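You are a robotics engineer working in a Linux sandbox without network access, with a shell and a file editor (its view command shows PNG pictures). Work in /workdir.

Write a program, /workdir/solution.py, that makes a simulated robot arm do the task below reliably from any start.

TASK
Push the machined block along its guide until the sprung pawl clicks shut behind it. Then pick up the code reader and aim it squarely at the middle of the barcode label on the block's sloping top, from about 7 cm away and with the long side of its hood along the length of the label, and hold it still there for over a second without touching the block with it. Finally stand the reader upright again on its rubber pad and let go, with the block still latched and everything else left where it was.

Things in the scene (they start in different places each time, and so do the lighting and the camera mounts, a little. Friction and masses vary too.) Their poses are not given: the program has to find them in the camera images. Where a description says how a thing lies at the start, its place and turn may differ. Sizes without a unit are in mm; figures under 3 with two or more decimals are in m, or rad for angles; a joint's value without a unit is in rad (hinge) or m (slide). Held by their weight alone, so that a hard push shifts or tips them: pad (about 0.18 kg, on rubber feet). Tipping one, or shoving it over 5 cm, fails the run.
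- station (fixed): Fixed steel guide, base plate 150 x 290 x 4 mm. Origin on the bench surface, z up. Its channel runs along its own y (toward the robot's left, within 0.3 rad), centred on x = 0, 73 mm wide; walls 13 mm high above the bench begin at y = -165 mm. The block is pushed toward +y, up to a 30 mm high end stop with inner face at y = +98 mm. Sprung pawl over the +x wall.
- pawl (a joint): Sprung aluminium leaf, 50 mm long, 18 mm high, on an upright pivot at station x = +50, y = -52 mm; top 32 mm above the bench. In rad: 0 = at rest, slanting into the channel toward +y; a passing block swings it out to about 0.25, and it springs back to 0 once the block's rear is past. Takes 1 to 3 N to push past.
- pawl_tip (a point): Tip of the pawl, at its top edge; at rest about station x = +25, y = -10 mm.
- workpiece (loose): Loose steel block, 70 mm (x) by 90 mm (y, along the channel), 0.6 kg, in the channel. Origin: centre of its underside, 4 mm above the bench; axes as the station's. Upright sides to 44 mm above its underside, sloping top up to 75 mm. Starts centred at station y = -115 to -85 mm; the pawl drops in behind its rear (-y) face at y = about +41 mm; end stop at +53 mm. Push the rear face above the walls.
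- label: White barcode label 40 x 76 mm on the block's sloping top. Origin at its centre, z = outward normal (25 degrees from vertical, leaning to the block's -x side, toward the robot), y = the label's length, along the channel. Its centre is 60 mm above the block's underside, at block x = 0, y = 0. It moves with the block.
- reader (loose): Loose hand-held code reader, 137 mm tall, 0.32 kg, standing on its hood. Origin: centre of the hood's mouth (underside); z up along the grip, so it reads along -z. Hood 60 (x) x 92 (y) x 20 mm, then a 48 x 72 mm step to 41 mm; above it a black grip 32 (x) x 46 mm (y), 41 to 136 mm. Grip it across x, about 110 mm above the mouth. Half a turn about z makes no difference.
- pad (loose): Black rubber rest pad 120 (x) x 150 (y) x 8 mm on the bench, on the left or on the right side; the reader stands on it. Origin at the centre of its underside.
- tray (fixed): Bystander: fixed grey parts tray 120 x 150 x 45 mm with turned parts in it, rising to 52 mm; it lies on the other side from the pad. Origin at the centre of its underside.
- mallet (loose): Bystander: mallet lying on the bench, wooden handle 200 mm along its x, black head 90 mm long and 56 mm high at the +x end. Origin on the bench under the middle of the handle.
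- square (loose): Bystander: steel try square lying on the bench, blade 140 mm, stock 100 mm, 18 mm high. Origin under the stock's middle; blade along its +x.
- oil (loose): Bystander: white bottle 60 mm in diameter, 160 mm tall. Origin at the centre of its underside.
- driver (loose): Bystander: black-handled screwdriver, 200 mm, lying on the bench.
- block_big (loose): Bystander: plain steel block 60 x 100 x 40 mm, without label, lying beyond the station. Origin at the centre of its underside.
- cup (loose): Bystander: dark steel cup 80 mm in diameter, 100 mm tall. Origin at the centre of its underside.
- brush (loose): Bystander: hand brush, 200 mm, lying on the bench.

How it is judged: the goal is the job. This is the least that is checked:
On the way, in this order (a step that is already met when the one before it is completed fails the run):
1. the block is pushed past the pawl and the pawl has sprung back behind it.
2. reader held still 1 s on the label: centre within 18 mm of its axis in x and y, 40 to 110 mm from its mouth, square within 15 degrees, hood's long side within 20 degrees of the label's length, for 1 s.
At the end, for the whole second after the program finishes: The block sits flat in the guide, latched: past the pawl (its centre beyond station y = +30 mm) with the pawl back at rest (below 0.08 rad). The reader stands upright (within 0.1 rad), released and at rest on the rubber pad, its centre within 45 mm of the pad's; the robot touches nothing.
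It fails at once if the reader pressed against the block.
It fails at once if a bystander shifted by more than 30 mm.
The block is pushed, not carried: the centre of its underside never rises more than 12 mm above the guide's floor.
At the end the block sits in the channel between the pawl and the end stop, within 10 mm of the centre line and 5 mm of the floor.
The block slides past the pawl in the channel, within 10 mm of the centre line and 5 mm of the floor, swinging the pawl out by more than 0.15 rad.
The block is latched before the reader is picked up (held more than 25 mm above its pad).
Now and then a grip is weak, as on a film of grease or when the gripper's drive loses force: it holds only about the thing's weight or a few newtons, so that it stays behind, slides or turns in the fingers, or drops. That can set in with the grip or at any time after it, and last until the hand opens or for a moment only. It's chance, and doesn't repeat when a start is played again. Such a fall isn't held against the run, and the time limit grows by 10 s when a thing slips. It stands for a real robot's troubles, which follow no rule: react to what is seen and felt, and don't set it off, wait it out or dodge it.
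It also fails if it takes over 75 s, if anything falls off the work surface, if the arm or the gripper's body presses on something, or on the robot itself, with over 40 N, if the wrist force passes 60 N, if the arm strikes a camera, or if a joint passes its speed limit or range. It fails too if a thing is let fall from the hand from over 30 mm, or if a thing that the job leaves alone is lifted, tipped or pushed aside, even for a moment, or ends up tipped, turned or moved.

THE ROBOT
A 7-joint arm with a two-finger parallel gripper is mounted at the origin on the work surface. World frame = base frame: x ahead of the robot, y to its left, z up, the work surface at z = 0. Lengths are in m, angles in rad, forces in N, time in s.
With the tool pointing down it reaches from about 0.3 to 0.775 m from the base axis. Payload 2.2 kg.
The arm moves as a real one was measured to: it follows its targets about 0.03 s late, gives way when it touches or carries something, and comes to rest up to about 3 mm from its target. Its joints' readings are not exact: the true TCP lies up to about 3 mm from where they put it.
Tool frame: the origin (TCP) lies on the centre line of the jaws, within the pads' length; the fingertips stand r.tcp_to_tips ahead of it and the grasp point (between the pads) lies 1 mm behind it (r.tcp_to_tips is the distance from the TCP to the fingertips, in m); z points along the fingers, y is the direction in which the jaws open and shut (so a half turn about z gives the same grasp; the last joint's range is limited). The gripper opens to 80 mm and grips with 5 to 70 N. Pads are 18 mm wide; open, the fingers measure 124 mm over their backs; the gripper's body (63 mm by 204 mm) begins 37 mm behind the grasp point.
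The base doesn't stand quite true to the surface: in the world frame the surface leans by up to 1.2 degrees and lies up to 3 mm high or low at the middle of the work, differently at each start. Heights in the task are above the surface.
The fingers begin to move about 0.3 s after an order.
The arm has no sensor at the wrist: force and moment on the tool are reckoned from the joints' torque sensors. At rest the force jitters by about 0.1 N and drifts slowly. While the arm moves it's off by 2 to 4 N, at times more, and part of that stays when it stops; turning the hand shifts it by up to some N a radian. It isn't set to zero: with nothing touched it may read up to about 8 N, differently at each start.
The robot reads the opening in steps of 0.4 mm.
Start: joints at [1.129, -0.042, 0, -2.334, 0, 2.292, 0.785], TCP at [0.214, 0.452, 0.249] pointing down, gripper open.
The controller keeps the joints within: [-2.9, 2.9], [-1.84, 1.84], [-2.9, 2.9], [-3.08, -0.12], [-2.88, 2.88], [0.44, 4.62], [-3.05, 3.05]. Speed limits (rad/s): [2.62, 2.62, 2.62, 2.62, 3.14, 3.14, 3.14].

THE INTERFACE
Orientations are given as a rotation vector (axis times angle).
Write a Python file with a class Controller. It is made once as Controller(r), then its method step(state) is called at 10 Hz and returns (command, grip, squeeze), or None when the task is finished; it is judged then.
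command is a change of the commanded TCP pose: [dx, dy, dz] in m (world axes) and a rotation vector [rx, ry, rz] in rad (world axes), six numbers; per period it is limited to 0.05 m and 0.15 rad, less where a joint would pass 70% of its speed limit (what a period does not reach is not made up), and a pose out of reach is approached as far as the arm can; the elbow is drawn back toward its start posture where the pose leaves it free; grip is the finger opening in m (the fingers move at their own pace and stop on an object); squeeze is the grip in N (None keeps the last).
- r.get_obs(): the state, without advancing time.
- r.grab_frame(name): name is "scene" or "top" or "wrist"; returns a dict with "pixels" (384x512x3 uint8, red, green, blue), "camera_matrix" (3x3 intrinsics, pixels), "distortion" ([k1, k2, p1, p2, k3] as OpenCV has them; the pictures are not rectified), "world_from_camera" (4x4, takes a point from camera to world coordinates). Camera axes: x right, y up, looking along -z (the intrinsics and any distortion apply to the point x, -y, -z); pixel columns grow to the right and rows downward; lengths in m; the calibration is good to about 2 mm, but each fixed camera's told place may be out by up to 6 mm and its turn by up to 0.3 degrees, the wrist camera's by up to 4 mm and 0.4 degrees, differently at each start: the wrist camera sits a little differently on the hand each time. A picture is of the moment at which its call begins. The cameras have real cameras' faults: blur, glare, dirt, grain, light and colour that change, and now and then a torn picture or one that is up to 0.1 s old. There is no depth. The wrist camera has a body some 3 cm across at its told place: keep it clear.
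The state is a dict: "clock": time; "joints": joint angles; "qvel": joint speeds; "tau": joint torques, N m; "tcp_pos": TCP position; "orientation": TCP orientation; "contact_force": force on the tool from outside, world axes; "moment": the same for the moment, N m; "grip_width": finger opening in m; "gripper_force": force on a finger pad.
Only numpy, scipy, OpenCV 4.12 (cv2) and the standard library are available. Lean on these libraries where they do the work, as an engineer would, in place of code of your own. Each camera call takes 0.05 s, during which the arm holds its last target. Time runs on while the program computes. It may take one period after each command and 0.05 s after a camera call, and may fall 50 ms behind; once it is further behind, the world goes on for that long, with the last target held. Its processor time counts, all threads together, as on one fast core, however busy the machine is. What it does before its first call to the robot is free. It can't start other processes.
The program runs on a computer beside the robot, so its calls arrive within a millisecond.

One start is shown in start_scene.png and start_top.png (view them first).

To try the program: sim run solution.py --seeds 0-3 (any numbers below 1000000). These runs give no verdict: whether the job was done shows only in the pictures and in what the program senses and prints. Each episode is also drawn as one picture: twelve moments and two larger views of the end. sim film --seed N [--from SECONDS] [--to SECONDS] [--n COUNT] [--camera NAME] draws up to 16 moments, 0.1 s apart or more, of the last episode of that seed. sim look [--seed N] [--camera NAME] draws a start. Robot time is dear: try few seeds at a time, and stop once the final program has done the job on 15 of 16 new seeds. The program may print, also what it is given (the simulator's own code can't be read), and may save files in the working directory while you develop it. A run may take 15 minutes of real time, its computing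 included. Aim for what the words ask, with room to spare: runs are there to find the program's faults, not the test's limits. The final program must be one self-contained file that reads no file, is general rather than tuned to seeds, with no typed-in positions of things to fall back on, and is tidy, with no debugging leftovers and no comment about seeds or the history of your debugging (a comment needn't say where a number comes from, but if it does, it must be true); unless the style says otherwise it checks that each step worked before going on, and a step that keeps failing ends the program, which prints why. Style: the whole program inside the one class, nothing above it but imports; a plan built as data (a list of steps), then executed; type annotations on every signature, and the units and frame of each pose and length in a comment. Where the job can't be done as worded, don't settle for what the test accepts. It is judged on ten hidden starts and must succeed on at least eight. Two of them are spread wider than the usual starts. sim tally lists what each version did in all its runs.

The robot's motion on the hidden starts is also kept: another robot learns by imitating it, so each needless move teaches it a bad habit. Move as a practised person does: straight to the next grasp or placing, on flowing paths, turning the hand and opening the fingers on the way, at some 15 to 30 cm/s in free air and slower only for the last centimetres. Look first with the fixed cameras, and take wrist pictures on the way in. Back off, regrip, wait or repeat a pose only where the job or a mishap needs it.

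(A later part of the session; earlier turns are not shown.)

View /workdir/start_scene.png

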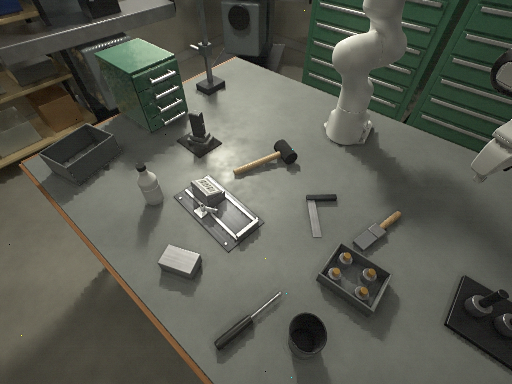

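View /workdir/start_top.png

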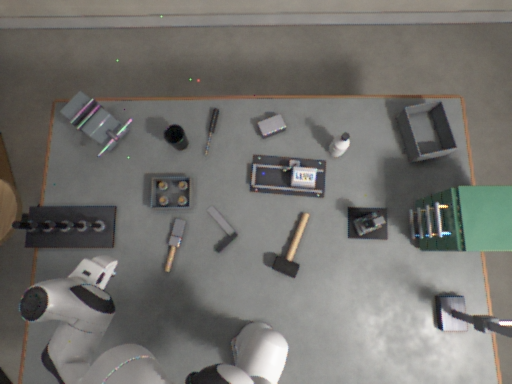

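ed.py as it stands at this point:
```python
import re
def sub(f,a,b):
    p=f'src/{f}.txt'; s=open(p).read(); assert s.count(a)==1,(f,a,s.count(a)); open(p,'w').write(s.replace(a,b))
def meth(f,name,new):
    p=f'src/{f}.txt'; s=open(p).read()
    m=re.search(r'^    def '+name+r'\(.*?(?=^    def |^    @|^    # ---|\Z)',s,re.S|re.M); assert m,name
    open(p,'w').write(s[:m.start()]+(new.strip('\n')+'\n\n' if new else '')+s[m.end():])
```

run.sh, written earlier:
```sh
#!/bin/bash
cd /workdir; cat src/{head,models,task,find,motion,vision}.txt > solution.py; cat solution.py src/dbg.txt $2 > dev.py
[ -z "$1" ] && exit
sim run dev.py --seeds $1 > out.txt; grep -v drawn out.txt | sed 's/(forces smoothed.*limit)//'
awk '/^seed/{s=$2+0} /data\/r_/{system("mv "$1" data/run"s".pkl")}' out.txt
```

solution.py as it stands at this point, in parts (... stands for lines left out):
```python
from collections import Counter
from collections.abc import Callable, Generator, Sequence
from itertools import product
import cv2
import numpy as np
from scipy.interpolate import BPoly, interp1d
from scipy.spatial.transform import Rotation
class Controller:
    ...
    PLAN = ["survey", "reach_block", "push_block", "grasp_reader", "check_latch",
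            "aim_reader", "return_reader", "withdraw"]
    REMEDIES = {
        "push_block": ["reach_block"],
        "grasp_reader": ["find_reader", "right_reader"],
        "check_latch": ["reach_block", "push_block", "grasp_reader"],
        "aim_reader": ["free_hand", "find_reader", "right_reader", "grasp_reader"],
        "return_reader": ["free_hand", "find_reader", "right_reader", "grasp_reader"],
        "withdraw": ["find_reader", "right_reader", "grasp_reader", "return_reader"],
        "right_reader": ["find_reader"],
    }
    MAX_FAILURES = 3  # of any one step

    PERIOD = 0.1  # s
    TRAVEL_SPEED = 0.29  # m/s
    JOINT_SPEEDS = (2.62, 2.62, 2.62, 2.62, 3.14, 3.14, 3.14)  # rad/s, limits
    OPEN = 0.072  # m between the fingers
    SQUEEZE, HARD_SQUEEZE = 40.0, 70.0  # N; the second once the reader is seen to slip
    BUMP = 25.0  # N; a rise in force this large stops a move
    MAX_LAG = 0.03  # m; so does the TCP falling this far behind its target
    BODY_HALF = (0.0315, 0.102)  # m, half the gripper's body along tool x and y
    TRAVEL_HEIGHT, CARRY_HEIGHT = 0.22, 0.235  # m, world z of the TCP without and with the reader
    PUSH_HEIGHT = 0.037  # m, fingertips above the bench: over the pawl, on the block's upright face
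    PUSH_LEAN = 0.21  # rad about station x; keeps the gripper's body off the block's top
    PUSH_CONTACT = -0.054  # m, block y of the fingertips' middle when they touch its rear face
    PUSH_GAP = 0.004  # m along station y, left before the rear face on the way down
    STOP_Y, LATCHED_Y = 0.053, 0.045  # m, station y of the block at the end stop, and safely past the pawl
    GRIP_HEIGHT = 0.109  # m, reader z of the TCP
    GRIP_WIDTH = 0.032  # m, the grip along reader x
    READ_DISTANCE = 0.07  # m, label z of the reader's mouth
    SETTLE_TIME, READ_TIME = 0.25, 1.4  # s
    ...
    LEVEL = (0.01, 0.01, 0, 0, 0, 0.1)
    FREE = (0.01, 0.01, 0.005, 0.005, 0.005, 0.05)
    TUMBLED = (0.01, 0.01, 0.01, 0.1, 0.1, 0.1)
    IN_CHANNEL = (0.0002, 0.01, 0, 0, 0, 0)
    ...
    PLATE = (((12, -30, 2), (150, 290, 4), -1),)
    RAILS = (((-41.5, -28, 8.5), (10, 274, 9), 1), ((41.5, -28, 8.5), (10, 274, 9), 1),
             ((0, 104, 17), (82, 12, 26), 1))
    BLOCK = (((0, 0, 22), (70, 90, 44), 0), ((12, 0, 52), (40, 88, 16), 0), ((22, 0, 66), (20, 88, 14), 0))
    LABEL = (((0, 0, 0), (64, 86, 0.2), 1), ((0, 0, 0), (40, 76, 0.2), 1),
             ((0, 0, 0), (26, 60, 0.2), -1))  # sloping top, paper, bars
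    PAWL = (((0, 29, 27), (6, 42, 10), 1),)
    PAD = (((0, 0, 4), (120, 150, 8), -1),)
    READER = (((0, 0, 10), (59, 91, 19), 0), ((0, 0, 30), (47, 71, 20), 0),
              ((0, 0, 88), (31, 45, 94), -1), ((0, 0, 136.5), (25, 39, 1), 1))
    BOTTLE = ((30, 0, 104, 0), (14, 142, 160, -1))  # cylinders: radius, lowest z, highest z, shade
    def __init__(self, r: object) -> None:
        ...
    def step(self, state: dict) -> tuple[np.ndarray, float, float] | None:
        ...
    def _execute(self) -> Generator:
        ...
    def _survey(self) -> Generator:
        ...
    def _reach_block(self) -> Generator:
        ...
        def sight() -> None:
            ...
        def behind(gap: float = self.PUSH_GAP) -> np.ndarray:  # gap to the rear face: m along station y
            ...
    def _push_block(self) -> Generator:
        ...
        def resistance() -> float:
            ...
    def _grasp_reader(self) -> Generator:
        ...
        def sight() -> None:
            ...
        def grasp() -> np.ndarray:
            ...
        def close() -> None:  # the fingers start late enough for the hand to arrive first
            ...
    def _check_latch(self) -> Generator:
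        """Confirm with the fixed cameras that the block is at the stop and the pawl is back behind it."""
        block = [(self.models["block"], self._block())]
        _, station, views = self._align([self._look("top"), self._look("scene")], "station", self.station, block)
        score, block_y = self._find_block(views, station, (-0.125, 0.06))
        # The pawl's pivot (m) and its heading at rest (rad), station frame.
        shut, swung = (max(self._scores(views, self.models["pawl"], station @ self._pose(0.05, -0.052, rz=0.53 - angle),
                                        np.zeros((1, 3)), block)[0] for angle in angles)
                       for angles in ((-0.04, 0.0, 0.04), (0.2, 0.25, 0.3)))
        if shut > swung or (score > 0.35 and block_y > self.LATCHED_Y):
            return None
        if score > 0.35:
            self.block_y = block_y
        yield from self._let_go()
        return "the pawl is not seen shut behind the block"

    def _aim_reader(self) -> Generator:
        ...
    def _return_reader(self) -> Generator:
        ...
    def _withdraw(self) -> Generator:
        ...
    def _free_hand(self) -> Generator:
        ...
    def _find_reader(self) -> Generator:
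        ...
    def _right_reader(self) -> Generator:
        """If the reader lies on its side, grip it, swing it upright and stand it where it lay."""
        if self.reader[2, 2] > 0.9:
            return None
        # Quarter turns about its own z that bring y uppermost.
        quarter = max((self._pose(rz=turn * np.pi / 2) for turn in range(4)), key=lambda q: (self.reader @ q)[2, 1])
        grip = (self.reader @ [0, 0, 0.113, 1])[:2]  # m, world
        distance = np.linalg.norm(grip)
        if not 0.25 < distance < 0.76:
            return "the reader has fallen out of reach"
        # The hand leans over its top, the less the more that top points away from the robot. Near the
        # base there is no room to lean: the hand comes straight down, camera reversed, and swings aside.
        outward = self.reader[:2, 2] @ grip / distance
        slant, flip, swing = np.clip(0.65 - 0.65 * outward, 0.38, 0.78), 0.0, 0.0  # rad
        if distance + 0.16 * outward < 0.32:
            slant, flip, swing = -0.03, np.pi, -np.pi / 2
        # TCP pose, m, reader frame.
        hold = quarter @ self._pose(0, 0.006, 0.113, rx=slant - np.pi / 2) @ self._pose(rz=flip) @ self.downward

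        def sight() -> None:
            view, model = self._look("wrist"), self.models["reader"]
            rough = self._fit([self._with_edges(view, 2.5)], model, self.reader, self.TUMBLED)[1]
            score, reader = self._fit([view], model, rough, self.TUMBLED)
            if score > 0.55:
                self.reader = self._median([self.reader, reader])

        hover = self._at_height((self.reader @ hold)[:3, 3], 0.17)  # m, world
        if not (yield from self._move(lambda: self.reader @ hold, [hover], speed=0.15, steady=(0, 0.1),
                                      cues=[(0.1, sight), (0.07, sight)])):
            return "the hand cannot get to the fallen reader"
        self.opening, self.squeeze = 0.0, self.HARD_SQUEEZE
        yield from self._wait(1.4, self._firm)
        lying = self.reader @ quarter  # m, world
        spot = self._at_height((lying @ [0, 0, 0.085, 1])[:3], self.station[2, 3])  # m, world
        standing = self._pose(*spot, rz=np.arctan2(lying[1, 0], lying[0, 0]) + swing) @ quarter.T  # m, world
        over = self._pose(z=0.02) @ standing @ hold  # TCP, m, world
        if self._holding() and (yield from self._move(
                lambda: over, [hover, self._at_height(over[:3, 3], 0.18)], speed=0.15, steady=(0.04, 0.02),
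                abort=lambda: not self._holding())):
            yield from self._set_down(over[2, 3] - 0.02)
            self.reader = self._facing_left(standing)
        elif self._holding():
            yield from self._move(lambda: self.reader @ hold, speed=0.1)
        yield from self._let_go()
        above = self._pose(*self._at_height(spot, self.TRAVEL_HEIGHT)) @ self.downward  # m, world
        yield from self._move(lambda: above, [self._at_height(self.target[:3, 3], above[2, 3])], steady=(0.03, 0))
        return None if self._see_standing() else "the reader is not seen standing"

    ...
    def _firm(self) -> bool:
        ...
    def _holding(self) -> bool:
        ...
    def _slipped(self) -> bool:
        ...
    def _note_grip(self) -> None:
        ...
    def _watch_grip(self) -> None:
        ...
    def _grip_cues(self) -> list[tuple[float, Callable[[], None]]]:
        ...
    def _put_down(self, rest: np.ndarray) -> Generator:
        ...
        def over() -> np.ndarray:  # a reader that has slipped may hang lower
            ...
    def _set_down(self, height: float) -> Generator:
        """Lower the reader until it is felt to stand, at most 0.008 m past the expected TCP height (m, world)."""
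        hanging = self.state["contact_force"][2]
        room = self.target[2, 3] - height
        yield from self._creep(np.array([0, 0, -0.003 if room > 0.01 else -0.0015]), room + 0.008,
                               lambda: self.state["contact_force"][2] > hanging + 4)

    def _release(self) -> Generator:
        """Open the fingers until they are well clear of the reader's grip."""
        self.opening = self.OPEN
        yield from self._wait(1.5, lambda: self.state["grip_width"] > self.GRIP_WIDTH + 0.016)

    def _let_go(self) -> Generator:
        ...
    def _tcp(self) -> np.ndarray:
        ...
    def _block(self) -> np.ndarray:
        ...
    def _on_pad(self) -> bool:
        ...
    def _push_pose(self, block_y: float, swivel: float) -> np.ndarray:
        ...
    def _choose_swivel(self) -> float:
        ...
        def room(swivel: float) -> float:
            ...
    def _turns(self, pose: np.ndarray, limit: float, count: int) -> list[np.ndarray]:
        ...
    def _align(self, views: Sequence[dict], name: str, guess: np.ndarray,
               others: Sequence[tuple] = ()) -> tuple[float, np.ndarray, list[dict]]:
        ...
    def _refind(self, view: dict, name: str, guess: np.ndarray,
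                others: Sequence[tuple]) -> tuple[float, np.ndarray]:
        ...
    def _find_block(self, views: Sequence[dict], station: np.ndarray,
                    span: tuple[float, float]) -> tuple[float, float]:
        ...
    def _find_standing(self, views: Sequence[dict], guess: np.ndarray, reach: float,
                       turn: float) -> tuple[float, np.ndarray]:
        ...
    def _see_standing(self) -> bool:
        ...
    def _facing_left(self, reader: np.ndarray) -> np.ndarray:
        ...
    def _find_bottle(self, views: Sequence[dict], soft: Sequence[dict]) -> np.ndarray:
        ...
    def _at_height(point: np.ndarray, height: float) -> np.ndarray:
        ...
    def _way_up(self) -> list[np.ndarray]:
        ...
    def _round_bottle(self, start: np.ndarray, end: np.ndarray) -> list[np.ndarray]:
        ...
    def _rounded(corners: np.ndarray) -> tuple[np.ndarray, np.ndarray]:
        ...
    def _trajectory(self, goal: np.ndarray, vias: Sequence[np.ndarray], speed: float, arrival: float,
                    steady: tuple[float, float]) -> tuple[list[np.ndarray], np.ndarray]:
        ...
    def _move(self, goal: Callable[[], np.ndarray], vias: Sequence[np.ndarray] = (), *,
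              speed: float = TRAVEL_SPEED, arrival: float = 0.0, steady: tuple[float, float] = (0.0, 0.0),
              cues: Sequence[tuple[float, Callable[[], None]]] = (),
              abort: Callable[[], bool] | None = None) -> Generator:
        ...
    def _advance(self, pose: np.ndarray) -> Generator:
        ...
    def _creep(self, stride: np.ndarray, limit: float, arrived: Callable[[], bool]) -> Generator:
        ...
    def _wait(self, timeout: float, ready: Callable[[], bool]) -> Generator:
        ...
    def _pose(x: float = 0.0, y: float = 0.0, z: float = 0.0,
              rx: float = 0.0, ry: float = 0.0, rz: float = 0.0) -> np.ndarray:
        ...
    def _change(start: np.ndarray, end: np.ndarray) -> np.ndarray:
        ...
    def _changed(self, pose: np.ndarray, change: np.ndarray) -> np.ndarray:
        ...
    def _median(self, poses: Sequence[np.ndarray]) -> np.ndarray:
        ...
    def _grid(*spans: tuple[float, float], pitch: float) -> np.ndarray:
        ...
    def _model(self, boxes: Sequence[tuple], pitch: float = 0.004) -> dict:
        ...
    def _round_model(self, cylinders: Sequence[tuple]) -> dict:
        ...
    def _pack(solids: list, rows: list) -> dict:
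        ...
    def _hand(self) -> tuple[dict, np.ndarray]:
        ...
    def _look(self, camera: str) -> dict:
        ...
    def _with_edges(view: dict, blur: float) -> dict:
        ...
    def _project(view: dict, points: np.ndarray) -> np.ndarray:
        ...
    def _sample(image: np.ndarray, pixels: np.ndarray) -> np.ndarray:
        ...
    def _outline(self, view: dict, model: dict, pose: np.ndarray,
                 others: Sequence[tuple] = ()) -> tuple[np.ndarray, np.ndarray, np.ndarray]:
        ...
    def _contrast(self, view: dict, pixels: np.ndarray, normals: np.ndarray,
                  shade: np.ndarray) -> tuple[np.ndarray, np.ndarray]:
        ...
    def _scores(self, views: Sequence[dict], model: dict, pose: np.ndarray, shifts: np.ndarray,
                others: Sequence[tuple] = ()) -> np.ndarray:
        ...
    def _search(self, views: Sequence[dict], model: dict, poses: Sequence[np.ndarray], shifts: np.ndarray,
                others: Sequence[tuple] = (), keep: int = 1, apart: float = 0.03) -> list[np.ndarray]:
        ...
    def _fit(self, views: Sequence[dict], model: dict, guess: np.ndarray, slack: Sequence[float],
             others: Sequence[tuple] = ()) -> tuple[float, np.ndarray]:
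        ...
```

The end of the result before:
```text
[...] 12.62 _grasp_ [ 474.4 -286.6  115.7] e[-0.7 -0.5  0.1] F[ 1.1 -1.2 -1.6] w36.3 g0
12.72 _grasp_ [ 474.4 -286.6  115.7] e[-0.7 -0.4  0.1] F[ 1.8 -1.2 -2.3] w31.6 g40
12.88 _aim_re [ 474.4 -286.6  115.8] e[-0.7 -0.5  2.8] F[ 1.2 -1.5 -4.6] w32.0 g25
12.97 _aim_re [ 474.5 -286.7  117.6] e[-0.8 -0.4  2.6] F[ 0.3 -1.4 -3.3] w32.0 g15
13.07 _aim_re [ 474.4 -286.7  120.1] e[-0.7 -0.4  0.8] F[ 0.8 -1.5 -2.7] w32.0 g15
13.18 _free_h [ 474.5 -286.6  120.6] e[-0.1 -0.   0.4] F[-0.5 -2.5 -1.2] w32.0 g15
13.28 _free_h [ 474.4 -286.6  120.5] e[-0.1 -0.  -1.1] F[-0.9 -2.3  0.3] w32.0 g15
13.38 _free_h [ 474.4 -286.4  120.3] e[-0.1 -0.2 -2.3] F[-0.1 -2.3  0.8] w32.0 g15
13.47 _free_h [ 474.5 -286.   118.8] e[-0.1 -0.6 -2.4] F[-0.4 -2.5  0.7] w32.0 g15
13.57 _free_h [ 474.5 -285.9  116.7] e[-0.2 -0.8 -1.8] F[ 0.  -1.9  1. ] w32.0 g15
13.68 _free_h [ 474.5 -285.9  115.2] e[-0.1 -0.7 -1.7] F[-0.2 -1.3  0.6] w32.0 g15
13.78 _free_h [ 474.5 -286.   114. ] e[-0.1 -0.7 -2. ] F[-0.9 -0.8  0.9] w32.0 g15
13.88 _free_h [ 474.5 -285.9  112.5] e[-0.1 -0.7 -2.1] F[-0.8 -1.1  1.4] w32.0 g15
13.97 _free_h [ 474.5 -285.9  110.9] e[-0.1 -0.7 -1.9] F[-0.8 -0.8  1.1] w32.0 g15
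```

```bash
cd /workdir; python3 - <<'E'
from ed import *
sub('task','0.25 < distance < 0.76','0.3 < distance < 0.76')
sub('head','MAX_FAILURES = 3','MAX_FAILURES = 4')
sub('task','''        if shut > swung or (score > 0.35 and block_y > self.LATCHED_Y):
            return None
        if score > 0.35:
''','''        short = score > 0.48 and block_y < self.LATCHED_Y
        if shut > 0.9 * swung and not short:
            return None
        if short:
''')
sub('task','''    def _release(''','''    def _release(''')
E
./run.sh; sed -n 1,400p solution.py; wc -l solution.py; awk 'length>120{print FILENAME":"NR}' solution.py
```

```text
from collections import Counter
from collections.abc import Callable, Generator, Sequence
from itertools import product

import cv2
import numpy as np
from scipy.interpolate import BPoly, interp1d
from scipy.spatial.transform import Rotation


class Controller:
    """Latch the block in its guide, aim the code reader at its label, and stand the reader back.

    Poses are 4x4 matrices. Unless a comment says otherwise, lengths are in m, angles in rad,
    forces in N and times in s. Things are found by matching outlines of box models to the pictures.
    """

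    # Every step checks its own result. A failed step is tried again after its remedy.
    PLAN = ["survey", "reach_block", "push_block", "grasp_reader", "check_latch",
            "aim_reader", "return_reader", "withdraw"]
    REMEDIES = {
        "push_block": ["reach_block"],
        "grasp_reader": ["find_reader", "right_reader"],
        "check_latch": ["reach_block", "push_block", "grasp_reader"],
        "aim_reader": ["free_hand", "find_reader", "right_reader", "grasp_reader"],
        "return_reader": ["free_hand", "find_reader", "right_reader", "grasp_reader"],
        "withdraw": ["find_reader", "right_reader", "grasp_reader", "return_reader"],
        "right_reader": ["find_reader"],
    }
    MAX_FAILURES = 4  # of any one step

    PERIOD = 0.1  # s
    TRAVEL_SPEED = 0.29  # m/s
    JOINT_SPEEDS = (2.62, 2.62, 2.62, 2.62, 3.14, 3.14, 3.14)  # rad/s, limits
    OPEN = 0.072  # m between the fingers
    SQUEEZE, HARD_SQUEEZE = 40.0, 70.0  # N; the second once the reader is seen to slip
    BUMP = 25.0  # N; a rise in force this large stops a move
    MAX_LAG = 0.03  # m; so does the TCP falling this far behind its target
    BODY_HALF = (0.0315, 0.102)  # m, half the gripper's body along tool x and y
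    TRAVEL_HEIGHT, CARRY_HEIGHT = 0.22, 0.235  # m, world z of the TCP without and with the reader
    PUSH_HEIGHT = 0.037  # m, fingertips above the bench: over the pawl, on the block's upright face
    PUSH_LEAN = 0.21  # rad about station x; keeps the gripper's body off the block's top
    PUSH_CONTACT = -0.054  # m, block y of the fingertips' middle when they touch its rear face
    PUSH_GAP = 0.004  # m along station y, left before the rear face on the way down
    STOP_Y, LATCHED_Y = 0.053, 0.045  # m, station y of the block at the end stop, and safely past the pawl
    GRIP_HEIGHT = 0.109  # m, reader z of the TCP
    GRIP_WIDTH = 0.032  # m, the grip along reader x
    READ_DISTANCE = 0.07  # m, label z of the reader's mouth
    SETTLE_TIME, READ_TIME = 0.25, 1.4  # s

    # How far off a guessed pose may be: m along and rad about the thing's own axes.
    LEVEL = (0.01, 0.01, 0, 0, 0, 0.1)
    FREE = (0.01, 0.01, 0.005, 0.005, 0.005, 0.05)
    TUMBLED = (0.01, 0.01, 0.01, 0.1, 0.1, 0.1)
    IN_CHANNEL = (0.0002, 0.01, 0, 0, 0, 0)

    # Models: boxes as (centre, size, shade), in mm in the thing's own frame.
    # Shade: +1 lighter than what surrounds it, -1 darker, 0 either.
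    PLATE = (((12, -30, 2), (150, 290, 4), -1),)
    RAILS = (((-41.5, -28, 8.5), (10, 274, 9), 1), ((41.5, -28, 8.5), (10, 274, 9), 1),
             ((0, 104, 17), (82, 12, 26), 1))
    BLOCK = (((0, 0, 22), (70, 90, 44), 0), ((12, 0, 52), (40, 88, 16), 0), ((22, 0, 66), (20, 88, 14), 0))
    LABEL = (((0, 0, 0), (64, 86, 0.2), 1), ((0, 0, 0), (40, 76, 0.2), 1),
             ((0, 0, 0), (26, 60, 0.2), -1))  # sloping top, paper, bars
    PAWL = (((0, 29, 27), (6, 42, 10), 1),)
    PAD = (((0, 0, 4), (120, 150, 8), -1),)
    READER = (((0, 0, 10), (59, 91, 19), 0), ((0, 0, 30), (47, 71, 20), 0),
              ((0, 0, 88), (31, 45, 94), -1), ((0, 0, 136.5), (25, 39, 1), 1))
    BOTTLE = ((30, 0, 104, 0), (14, 142, 160, -1))  # cylinders: radius, lowest z, highest z, shade

    def __init__(self, r: object) -> None:
        cv2.setNumThreads(1)
        self.robot = r
        self.models = {
            "rough plate": self._model(self.PLATE, 0.016), "rough pad": self._model(self.PAD, 0.014),
            "station": self._model(self.PLATE + self.RAILS, 0.006), "block": self._model(self.BLOCK),
            "label": self._model(self.LABEL, 0.003), "pawl": self._model(self.PAWL, 0.002),
            "pad": self._model(self.PAD), "reader": self._model(self.READER),
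            "rough reader": self._model(self.READER, 0.008), "bottle": self._round_model(self.BOTTLE),
        }
        self.label_on_block = self._pose(z=0.06, ry=-np.radians(25))  # m, block frame
        # Tool pointing down with its jaws along x and its camera toward +y of the parent frame.
        self.downward = self._pose(rz=np.pi / 2) @ self._pose(rx=np.pi)
        self.station = self.pad = self.reader = None  # poses, m, world
        self.block_y = None  # m, station frame
        self.bottle = None  # m, world position of its cap
        self.held = None  # reader pose, m, tool frame
        self.grip_pixel = self.grip_patch = None  # where and how the held reader shows in the wrist picture
        self.slips = 0  # pictures since the grasp in which it has shifted
        self.state = r.get_obs()
        self.target = self._tcp()  # commanded TCP pose, m, world
        self.opening, self.squeeze = self.OPEN, self.SQUEEZE
        self.program = self._execute()

    def step(self, state: dict) -> tuple[np.ndarray, float, float] | None:
        """Advance the plan by one period; the command is in m and rad along the world axes."""
        self.state = state
        target = next(self.program, None)
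        if target is None:
            return None
        command, self.target = self._change(self.target, target), target
        return command, self.opening, self.squeeze

    def _execute(self) -> Generator:
        """Run the plan. Its steps yield TCP targets (m, world) and return None, or why they failed."""
        steps, failures = list(self.PLAN), Counter()
        while steps:
            name = steps.pop(0)
            trouble = yield from getattr(self, "_" + name)()
            if trouble is None:
                continue
            failures[name] += 1
            print(f"{name} failed: {trouble}")
            if failures[name] == self.MAX_FAILURES:
                print(f"Giving up: {name} has failed {failures[name]} times.")
                if self._holding():
                    yield from self._free_hand()
                return
            steps = [*self.REMEDIES.get(name, []), name, *steps]
        print("Done: block latched, reader held on the label and stood back on its pad.")

    # ------------------------------------------------------------------ steps of the plan

    def _survey(self) -> Generator:
        """Find the station, block, pad, reader and bottle with the fixed cameras."""
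        views = [self._look("top"), self._look("scene")]
        soft = [self._with_edges(view, 1.8) for view in views]
        ahead = self._grid((0.3, 0.8), (-0.35, 0.35), (0, 0), pitch=0.012)  # m, world
        sides = [self._grid((0.23, 0.76), span, (0, 0), pitch=0.012) for span in ((-0.6, -0.1), (0.1, 0.6))]
        plates = self._search(soft, self.models["rough plate"], self._turns(np.eye(4), 0.45, 11), ahead, keep=2)
        pads = [pose for side in sides for pose in
                self._search(soft, self.models["rough pad"], self._turns(np.eye(4), 0.6, 9), side, keep=2)]
        station_score, self.station, station_views = max(
            (self._align(views, "station", guess) for guess in plates), key=lambda found: found[0])
        pad_score, self.pad, pad_views = max(
            (self._align(views, "pad", guess, [(self.models["reader"], guess)]) for guess in pads),
            key=lambda found: found[0])
        self.block_y = self._find_block(station_views, self.station, (-0.125, -0.075))[1]
        reader_score, self.reader = self._find_standing(pad_views, self.pad @ self._pose(z=0.008), 0.03, np.pi / 2)
        self.bottle = self._find_bottle(views, soft)
        if station_score < 0.42 or pad_score < 0.62 or reader_score < 0.33:
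            yield self.target
            return f"poor match (station {station_score:.2f}, pad {pad_score:.2f}, reader {reader_score:.2f})"
        return None

    def _reach_block(self) -> Generator:
        """Bring the shut fingers down behind the block, refining its place from the wrist on the way."""
        swivel, stations, blocks = self._choose_swivel(), [], [self.block_y]

        def sight() -> None:
            view = self._look("wrist")
            score, station = self._refind(view, "station", self.station, [(self.models["block"], self._block())])
            if score > 0.55:
                stations.append(station)
                self.station = self._median(stations)
                score, block_y = self._find_block([view], station, (blocks[0] - 0.02, blocks[0] + 0.02))
                if score > 0.55:
                    blocks.append(block_y)
                    self.block_y = float(np.median(blocks))

        def behind(gap: float = self.PUSH_GAP) -> np.ndarray:  # gap to the rear face: m along station y
            return self._push_pose(self.block_y - gap, swivel)

        self.opening = 0.0
        corner = behind(0.015)[:3, 3]  # m, world
        vias = [*self._way_up(), self._at_height(corner, 0.19), corner + [0, 0, 0.008]]
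        yield from self._move(behind, vias, steady=(0.0, 0.08), cues=[(mark, sight) for mark in (0.27, 0.21, 0.16)])
        if np.linalg.norm(self._change(self._tcp(), behind())[:3]) > 0.009:
            self.block_y -= 0.01  # it must be further back than it seemed
            return "the fingers did not get down behind the block"
        return None

    def _push_block(self) -> Generator:
        """Slide the block along the channel until the end stop is felt."""
        along = self.station[:3, 1]  # unit vector, world
        start, free_force = self.target, self.state["contact_force"]
        first_y, felt = self.block_y - self.PUSH_GAP, []

        def resistance() -> float:
            return float((free_force - self.state["contact_force"]) @ along)

        near_stop = self._pose(*along * (self.STOP_Y - 0.003 - first_y)) @ start  # m, world
        cues = [(mark, lambda: felt.append(resistance())) for mark in np.arange(0.001, 0.1, 0.01)]
        if (yield from self._move(lambda: near_stop, speed=0.12, arrival=0.025, cues=cues)):
            sliding = float(np.median(felt or [0.0]))
            yield from self._creep(0.002 * along, 0.016, lambda: resistance() > sliding + 5)
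        self.block_y = first_y + float((self.state["tcp_pos"] - start[:3, 3]) @ along)
        if self.block_y < self.LATCHED_Y:
            return f"the block stuck at station y = {self.block_y * 1000:.0f} mm"
        self.block_y = min(self.block_y, self.STOP_Y)
        return None

    def _grasp_reader(self) -> Generator:
        """Go to the reader, refining its place from the wrist on the way, and grip it across its x."""
        readers, pads = [], []

        def sight() -> None:
            view = self._look("wrist")
            score, pad = self._refind(view, "pad", self.pad, [(self.models["reader"], self.reader)])
            guess = self.reader
            if score > 0.55 and self._on_pad():
                guess = pad @ np.linalg.inv(self.pad) @ self.reader
                pads.append(pad)
                self.pad = self._median(pads)
            score, reader = self._find_standing([view], guess, 0.012, 0.12 if readers else 0.36)
            if score > 0.4:
                readers.append(reader)
                self.reader = self._median(readers)

        def grasp() -> np.ndarray:
            return self.reader @ self._pose(z=self.GRIP_HEIGHT) @ self.downward

        def close() -> None:  # the fingers start late enough for the hand to arrive first
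            self.opening = 0.0 if readers else self.OPEN

        self.opening, self.squeeze = self.OPEN, self.SQUEEZE
        if np.linalg.norm(self._change(self.target, grasp())[:2]) < 0.015:
            vias = []
            sight()
        else:
            vias = [*self._way_up(), self._at_height(grasp()[:3, 3], self.TRAVEL_HEIGHT + 0.01)]
        arrived = yield from self._move(grasp, vias, steady=(0.08, 0.06),
                                        cues=[(0.14, sight), (0.1, sight), (0.07, sight), (0.012, close)])
        if not readers:
            return "the wrist camera did not see the reader"
        if not arrived:
            yield from self._let_go()
            return "the hand was stopped on its way"
        close()
        if not (yield from self._wait(1.2, self._firm)) or abs(self.state["grip_width"] - self.GRIP_WIDTH) > 0.004:
            yield from self._release()
            return "the fingers did not close firmly on the reader's grip"
        self._note_grip()
        return None

    def _check_latch(self) -> Generator:
        """Confirm with the fixed cameras that the block is at the stop and the pawl is back behind it."""
        block = [(self.models["block"], self._block())]
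        _, station, views = self._align([self._look("top"), self._look("scene")], "station", self.station, block)
        score, block_y = self._find_block(views, station, (-0.125, 0.06))
        # The pawl's pivot (m) and its heading at rest (rad), station frame.
        shut, swung = (max(self._scores(views, self.models["pawl"], station @ self._pose(0.05, -0.052, rz=0.53 - angle),
                                        np.zeros((1, 3)), block)[0] for angle in angles)
                       for angles in ((-0.04, 0.0, 0.04), (0.2, 0.25, 0.3)))
        short = score > 0.48 and block_y < self.LATCHED_Y
        if shut > 0.9 * swung and not short:
            return None
        if short:
            self.block_y = block_y
        yield from self._let_go()
        return "the pawl is not seen shut behind the block"

    def _aim_reader(self) -> Generator:
        """Carry the reader to the label and hold it still, square to it."""
        mouth = self._block() @ self.label_on_block @ self._pose(z=self.READ_DISTANCE)  # m, world
        aim = mouth @ np.linalg.inv(self.held)  # TCP, m, world
        lifted = self._at_height(self.target[:3, 3], self.CARRY_HEIGHT)  # m, world
        if not (yield from self._move(lambda: aim, [lifted, *self._round_bottle(lifted, aim[:3, 3])], steady=(0.06, 0),
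                                      cues=[(-0.01, self._watch_grip), *self._grip_cues()], abort=self._slipped)):
            return "the reader slipped in the fingers" if self._slipped() else "the hand was stopped on its way"
        until = self.state["clock"] + self.SETTLE_TIME + self.READ_TIME
        while self.state["clock"] < until:
            yield self.target
            self._watch_grip()
            if self._slipped():
                return "the reader slipped in the fingers"
        error = self._change(self._tcp() @ self.held, mouth)
        if np.linalg.norm(error[:3]) > 0.009 or np.linalg.norm(error[3:]) > 0.08:
            return "the reader came to rest off the label"
        return None

    def _return_reader(self) -> Generator:
        """Stand the reader in the middle of its pad."""
        heading = np.clip(self._change(self.pad, self.reader)[5], -0.3, 0.3)  # rad, pad frame
        if not (yield from self._put_down(self.pad @ self._pose(z=0.008, rz=heading))):
            return "the hand was stopped on its way" if self._holding() else "the reader slipped out of the fingers"
        return None

    def _withdraw(self) -> Generator:
        """Let go, rise clear, and see that the reader stands on the pad."""
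        yield from self._let_go()
        if not (self._see_standing() or self._see_standing()) or not self._on_pad():
            return "the reader is not seen standing on its pad"
        return None

    # ------------------------------------------------------------------ remedies

    def _free_hand(self) -> Generator:
        """Put the reader back if it is still in the fingers, and open them."""
        if self._holding() and np.linalg.norm(self._change(self.target, self.reader)[:2]) < 0.03:
            yield from self._put_down(self.reader)
        elif self._holding():
            yield from self._return_reader()
        yield from self._release()
        return None

    def _find_reader(self) -> Generator:
        """Find the reader again: where it last stood, or else, standing or lying, around the hand."""
        if self._see_standing():
            return None
        below = self._at_height((self.target @ [0, 0, 0.06, 1])[:3], self.station[2, 3])  # m, world
        lookout = self._pose(*self._at_height(self.target[:3, 3] + [0, 0.03, 0], 0.32)) @ self.downward  # m, world
        yield from self._move(lambda: lookout, self._way_up(), steady=(0.06, 0))
        wrist, block = self._look("wrist"), [(self.models["block"], self._block())]
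        scene = self._align([self._look("scene")], "station", self.station, block)[2][0]
        views, soft = [wrist, scene], [self._with_edges(wrist, 2.5), self._with_edges(scene, 1.3)]
        # Reader poses (m) on a level bench: upright, on a broad side, on a narrow side.
        rests = (np.eye(4), self._pose(-0.06, 0, 0.032, ry=1.69), self._pose(0, -0.06, 0.049, rx=-1.77))
        shifts = self._grid((-0.18, 0.18), (-0.2, 0.2), (0, 0), pitch=0.008)
        guesses = [guess for rest in rests for guess in self._search(
            soft, self.models["rough reader"], self._turns(self._pose(*below) @ rest, 3.04, 30), shifts, keep=4)]
        settled = [self._fit(soft, self.models["reader"], guess, self.TUMBLED, block)[1] for guess in guesses]
        score, reader = max((self._fit(views, self.models["reader"], guess, self.TUMBLED, block) for guess in settled),
                            key=lambda found: found[0])
        if score < 0.48:
            return "the reader is nowhere to be seen"
        self.reader = self._facing_left(reader)
        return None

    def _right_reader(self) -> Generator:
        """If the reader lies on its side, grip it, swing it upright and stand it where it lay."""
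        if self.reader[2, 2] > 0.9:
            return None
        # Quarter turns about its own z that bring y uppermost.
        quarter = max((self._pose(rz=turn * np.pi / 2) for turn in range(4)), key=lambda q: (self.reader @ q)[2, 1])
        grip = (self.reader @ [0, 0, 0.113, 1])[:2]  # m, world
        distance = np.linalg.norm(grip)
        if not 0.3 < distance < 0.76:
            return "the reader has fallen out of reach"
        # The hand leans over its top, the less the more that top points away from the robot. Near the
        # base there is no room to lean: the hand comes straight down, camera reversed, and swings aside.
        outward = self.reader[:2, 2] @ grip / distance
        slant, flip, swing = np.clip(0.65 - 0.65 * outward, 0.38, 0.78), 0.0, 0.0  # rad
        if distance + 0.16 * outward < 0.32:
            slant, flip, swing = -0.03, np.pi, -np.pi / 2
        # TCP pose, m, reader frame.
        hold = quarter @ self._pose(0, 0.006, 0.113, rx=slant - np.pi / 2) @ self._pose(rz=flip) @ self.downward

        def sight() -> None:
            view, model = self._look("wrist"), self.models["reader"]
            rough = self._fit([self._with_edges(view, 2.5)], model, self.reader, self.TUMBLED)[1]
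            score, reader = self._fit([view], model, rough, self.TUMBLED)
            if score > 0.55:
                self.reader = self._median([self.reader, reader])

        hover = self._at_height((self.reader @ hold)[:3, 3], 0.17)  # m, world
        if not (yield from self._move(lambda: self.reader @ hold, [hover], speed=0.15, steady=(0, 0.1),
                                      cues=[(0.1, sight), (0.07, sight)])):
            return "the hand cannot get to the fallen reader"
        self.opening, self.squeeze = 0.0, self.HARD_SQUEEZE
        yield from self._wait(1.4, self._firm)
        lying = self.reader @ quarter  # m, world
        spot = self._at_height((lying @ [0, 0, 0.085, 1])[:3], self.station[2, 3])  # m, world
        standing = self._pose(*spot, rz=np.arctan2(lying[1, 0], lying[0, 0]) + swing) @ quarter.T  # m, world
        over = self._pose(z=0.02) @ standing @ hold  # TCP, m, world
        if self._holding() and (yield from self._move(
                lambda: over, [hover, self._at_height(over[:3, 3], 0.18)], speed=0.15, steady=(0.04, 0.02),
                abort=lambda: not self._holding())):
            yield from self._set_down(over[2, 3] - 0.02)
            self.reader = self._facing_left(standing)
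        elif self._holding():
            yield from self._move(lambda: self.reader @ hold, speed=0.1)
        yield from self._let_go()
        above = self._pose(*self._at_height(spot, self.TRAVEL_HEIGHT)) @ self.downward  # m, world
        yield from self._move(lambda: above, [self._at_height(self.target[:3, 3], above[2, 3])], steady=(0.03, 0))
        return None if self._see_standing() else "the reader is not seen standing"

    # ------------------------------------------------------------------ handling the reader

    def _firm(self) -> bool:
        """Whether the fingers press with most of the force ordered."""
        return self.state["gripper_force"] > 0.7 * self.squeeze

    def _holding(self) -> bool:
        """Whether the reader, once gripped, still keeps the shut fingers apart."""
        return self.held is not None and self.opening == 0 and self.state["grip_width"] > self.GRIP_WIDTH - 0.005

    def _slipped(self) -> bool:
        """Whether the reader has shifted in the fingers or left them, or the fingers have lost their force."""
        return self.slips >= 2 or not self._holding() or self.state["gripper_force"] < 0.7 * self.SQUEEZE

    def _note_grip(self) -> None:
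        """Measure how the reader sits in the hand, and keep a picture of the foot of its grip."""
        view = self._look("wrist")
        shifts = self._grid((-0.005, 0.005), (-0.002, 0.002), (0, 0), pitch=0.001) @ self.reader[:3, :3].T
        self.reader = self._search([view], self.models["reader"], [self.reader], shifts)[0]
        self.held = np.linalg.inv(self._tcp()) @ self.reader
        self.grip_pixel = tuple(self._project(view, (self.reader @ [0, 0.023, 0.058, 1])[:3]))  # m, reader frame
        self.grip_patch = cv2.getRectSubPix(view["gradient"][..., 1].copy(), (72, 72), self.grip_pixel)
        self.slips = 0

    def _watch_grip(self) -> None:
        """Look for the reader sliding or swinging, which moves it up or down the wrist picture; tighten if so."""
        strip = cv2.getRectSubPix(self._look("wrist")["gradient"][..., 1].copy(), (76, 172), self.grip_pixel)
        matches = cv2.matchTemplate(strip, self.grip_patch, cv2.TM_CCOEFF_NORMED)
        shift = abs(cv2.minMaxLoc(matches)[3][1] - len(matches) // 2)  # pixels
        if shift >= 2:
            self.squeeze = self.HARD_SQUEEZE
        if shift >= 4:
            self.slips += 1
843 solution.py
```

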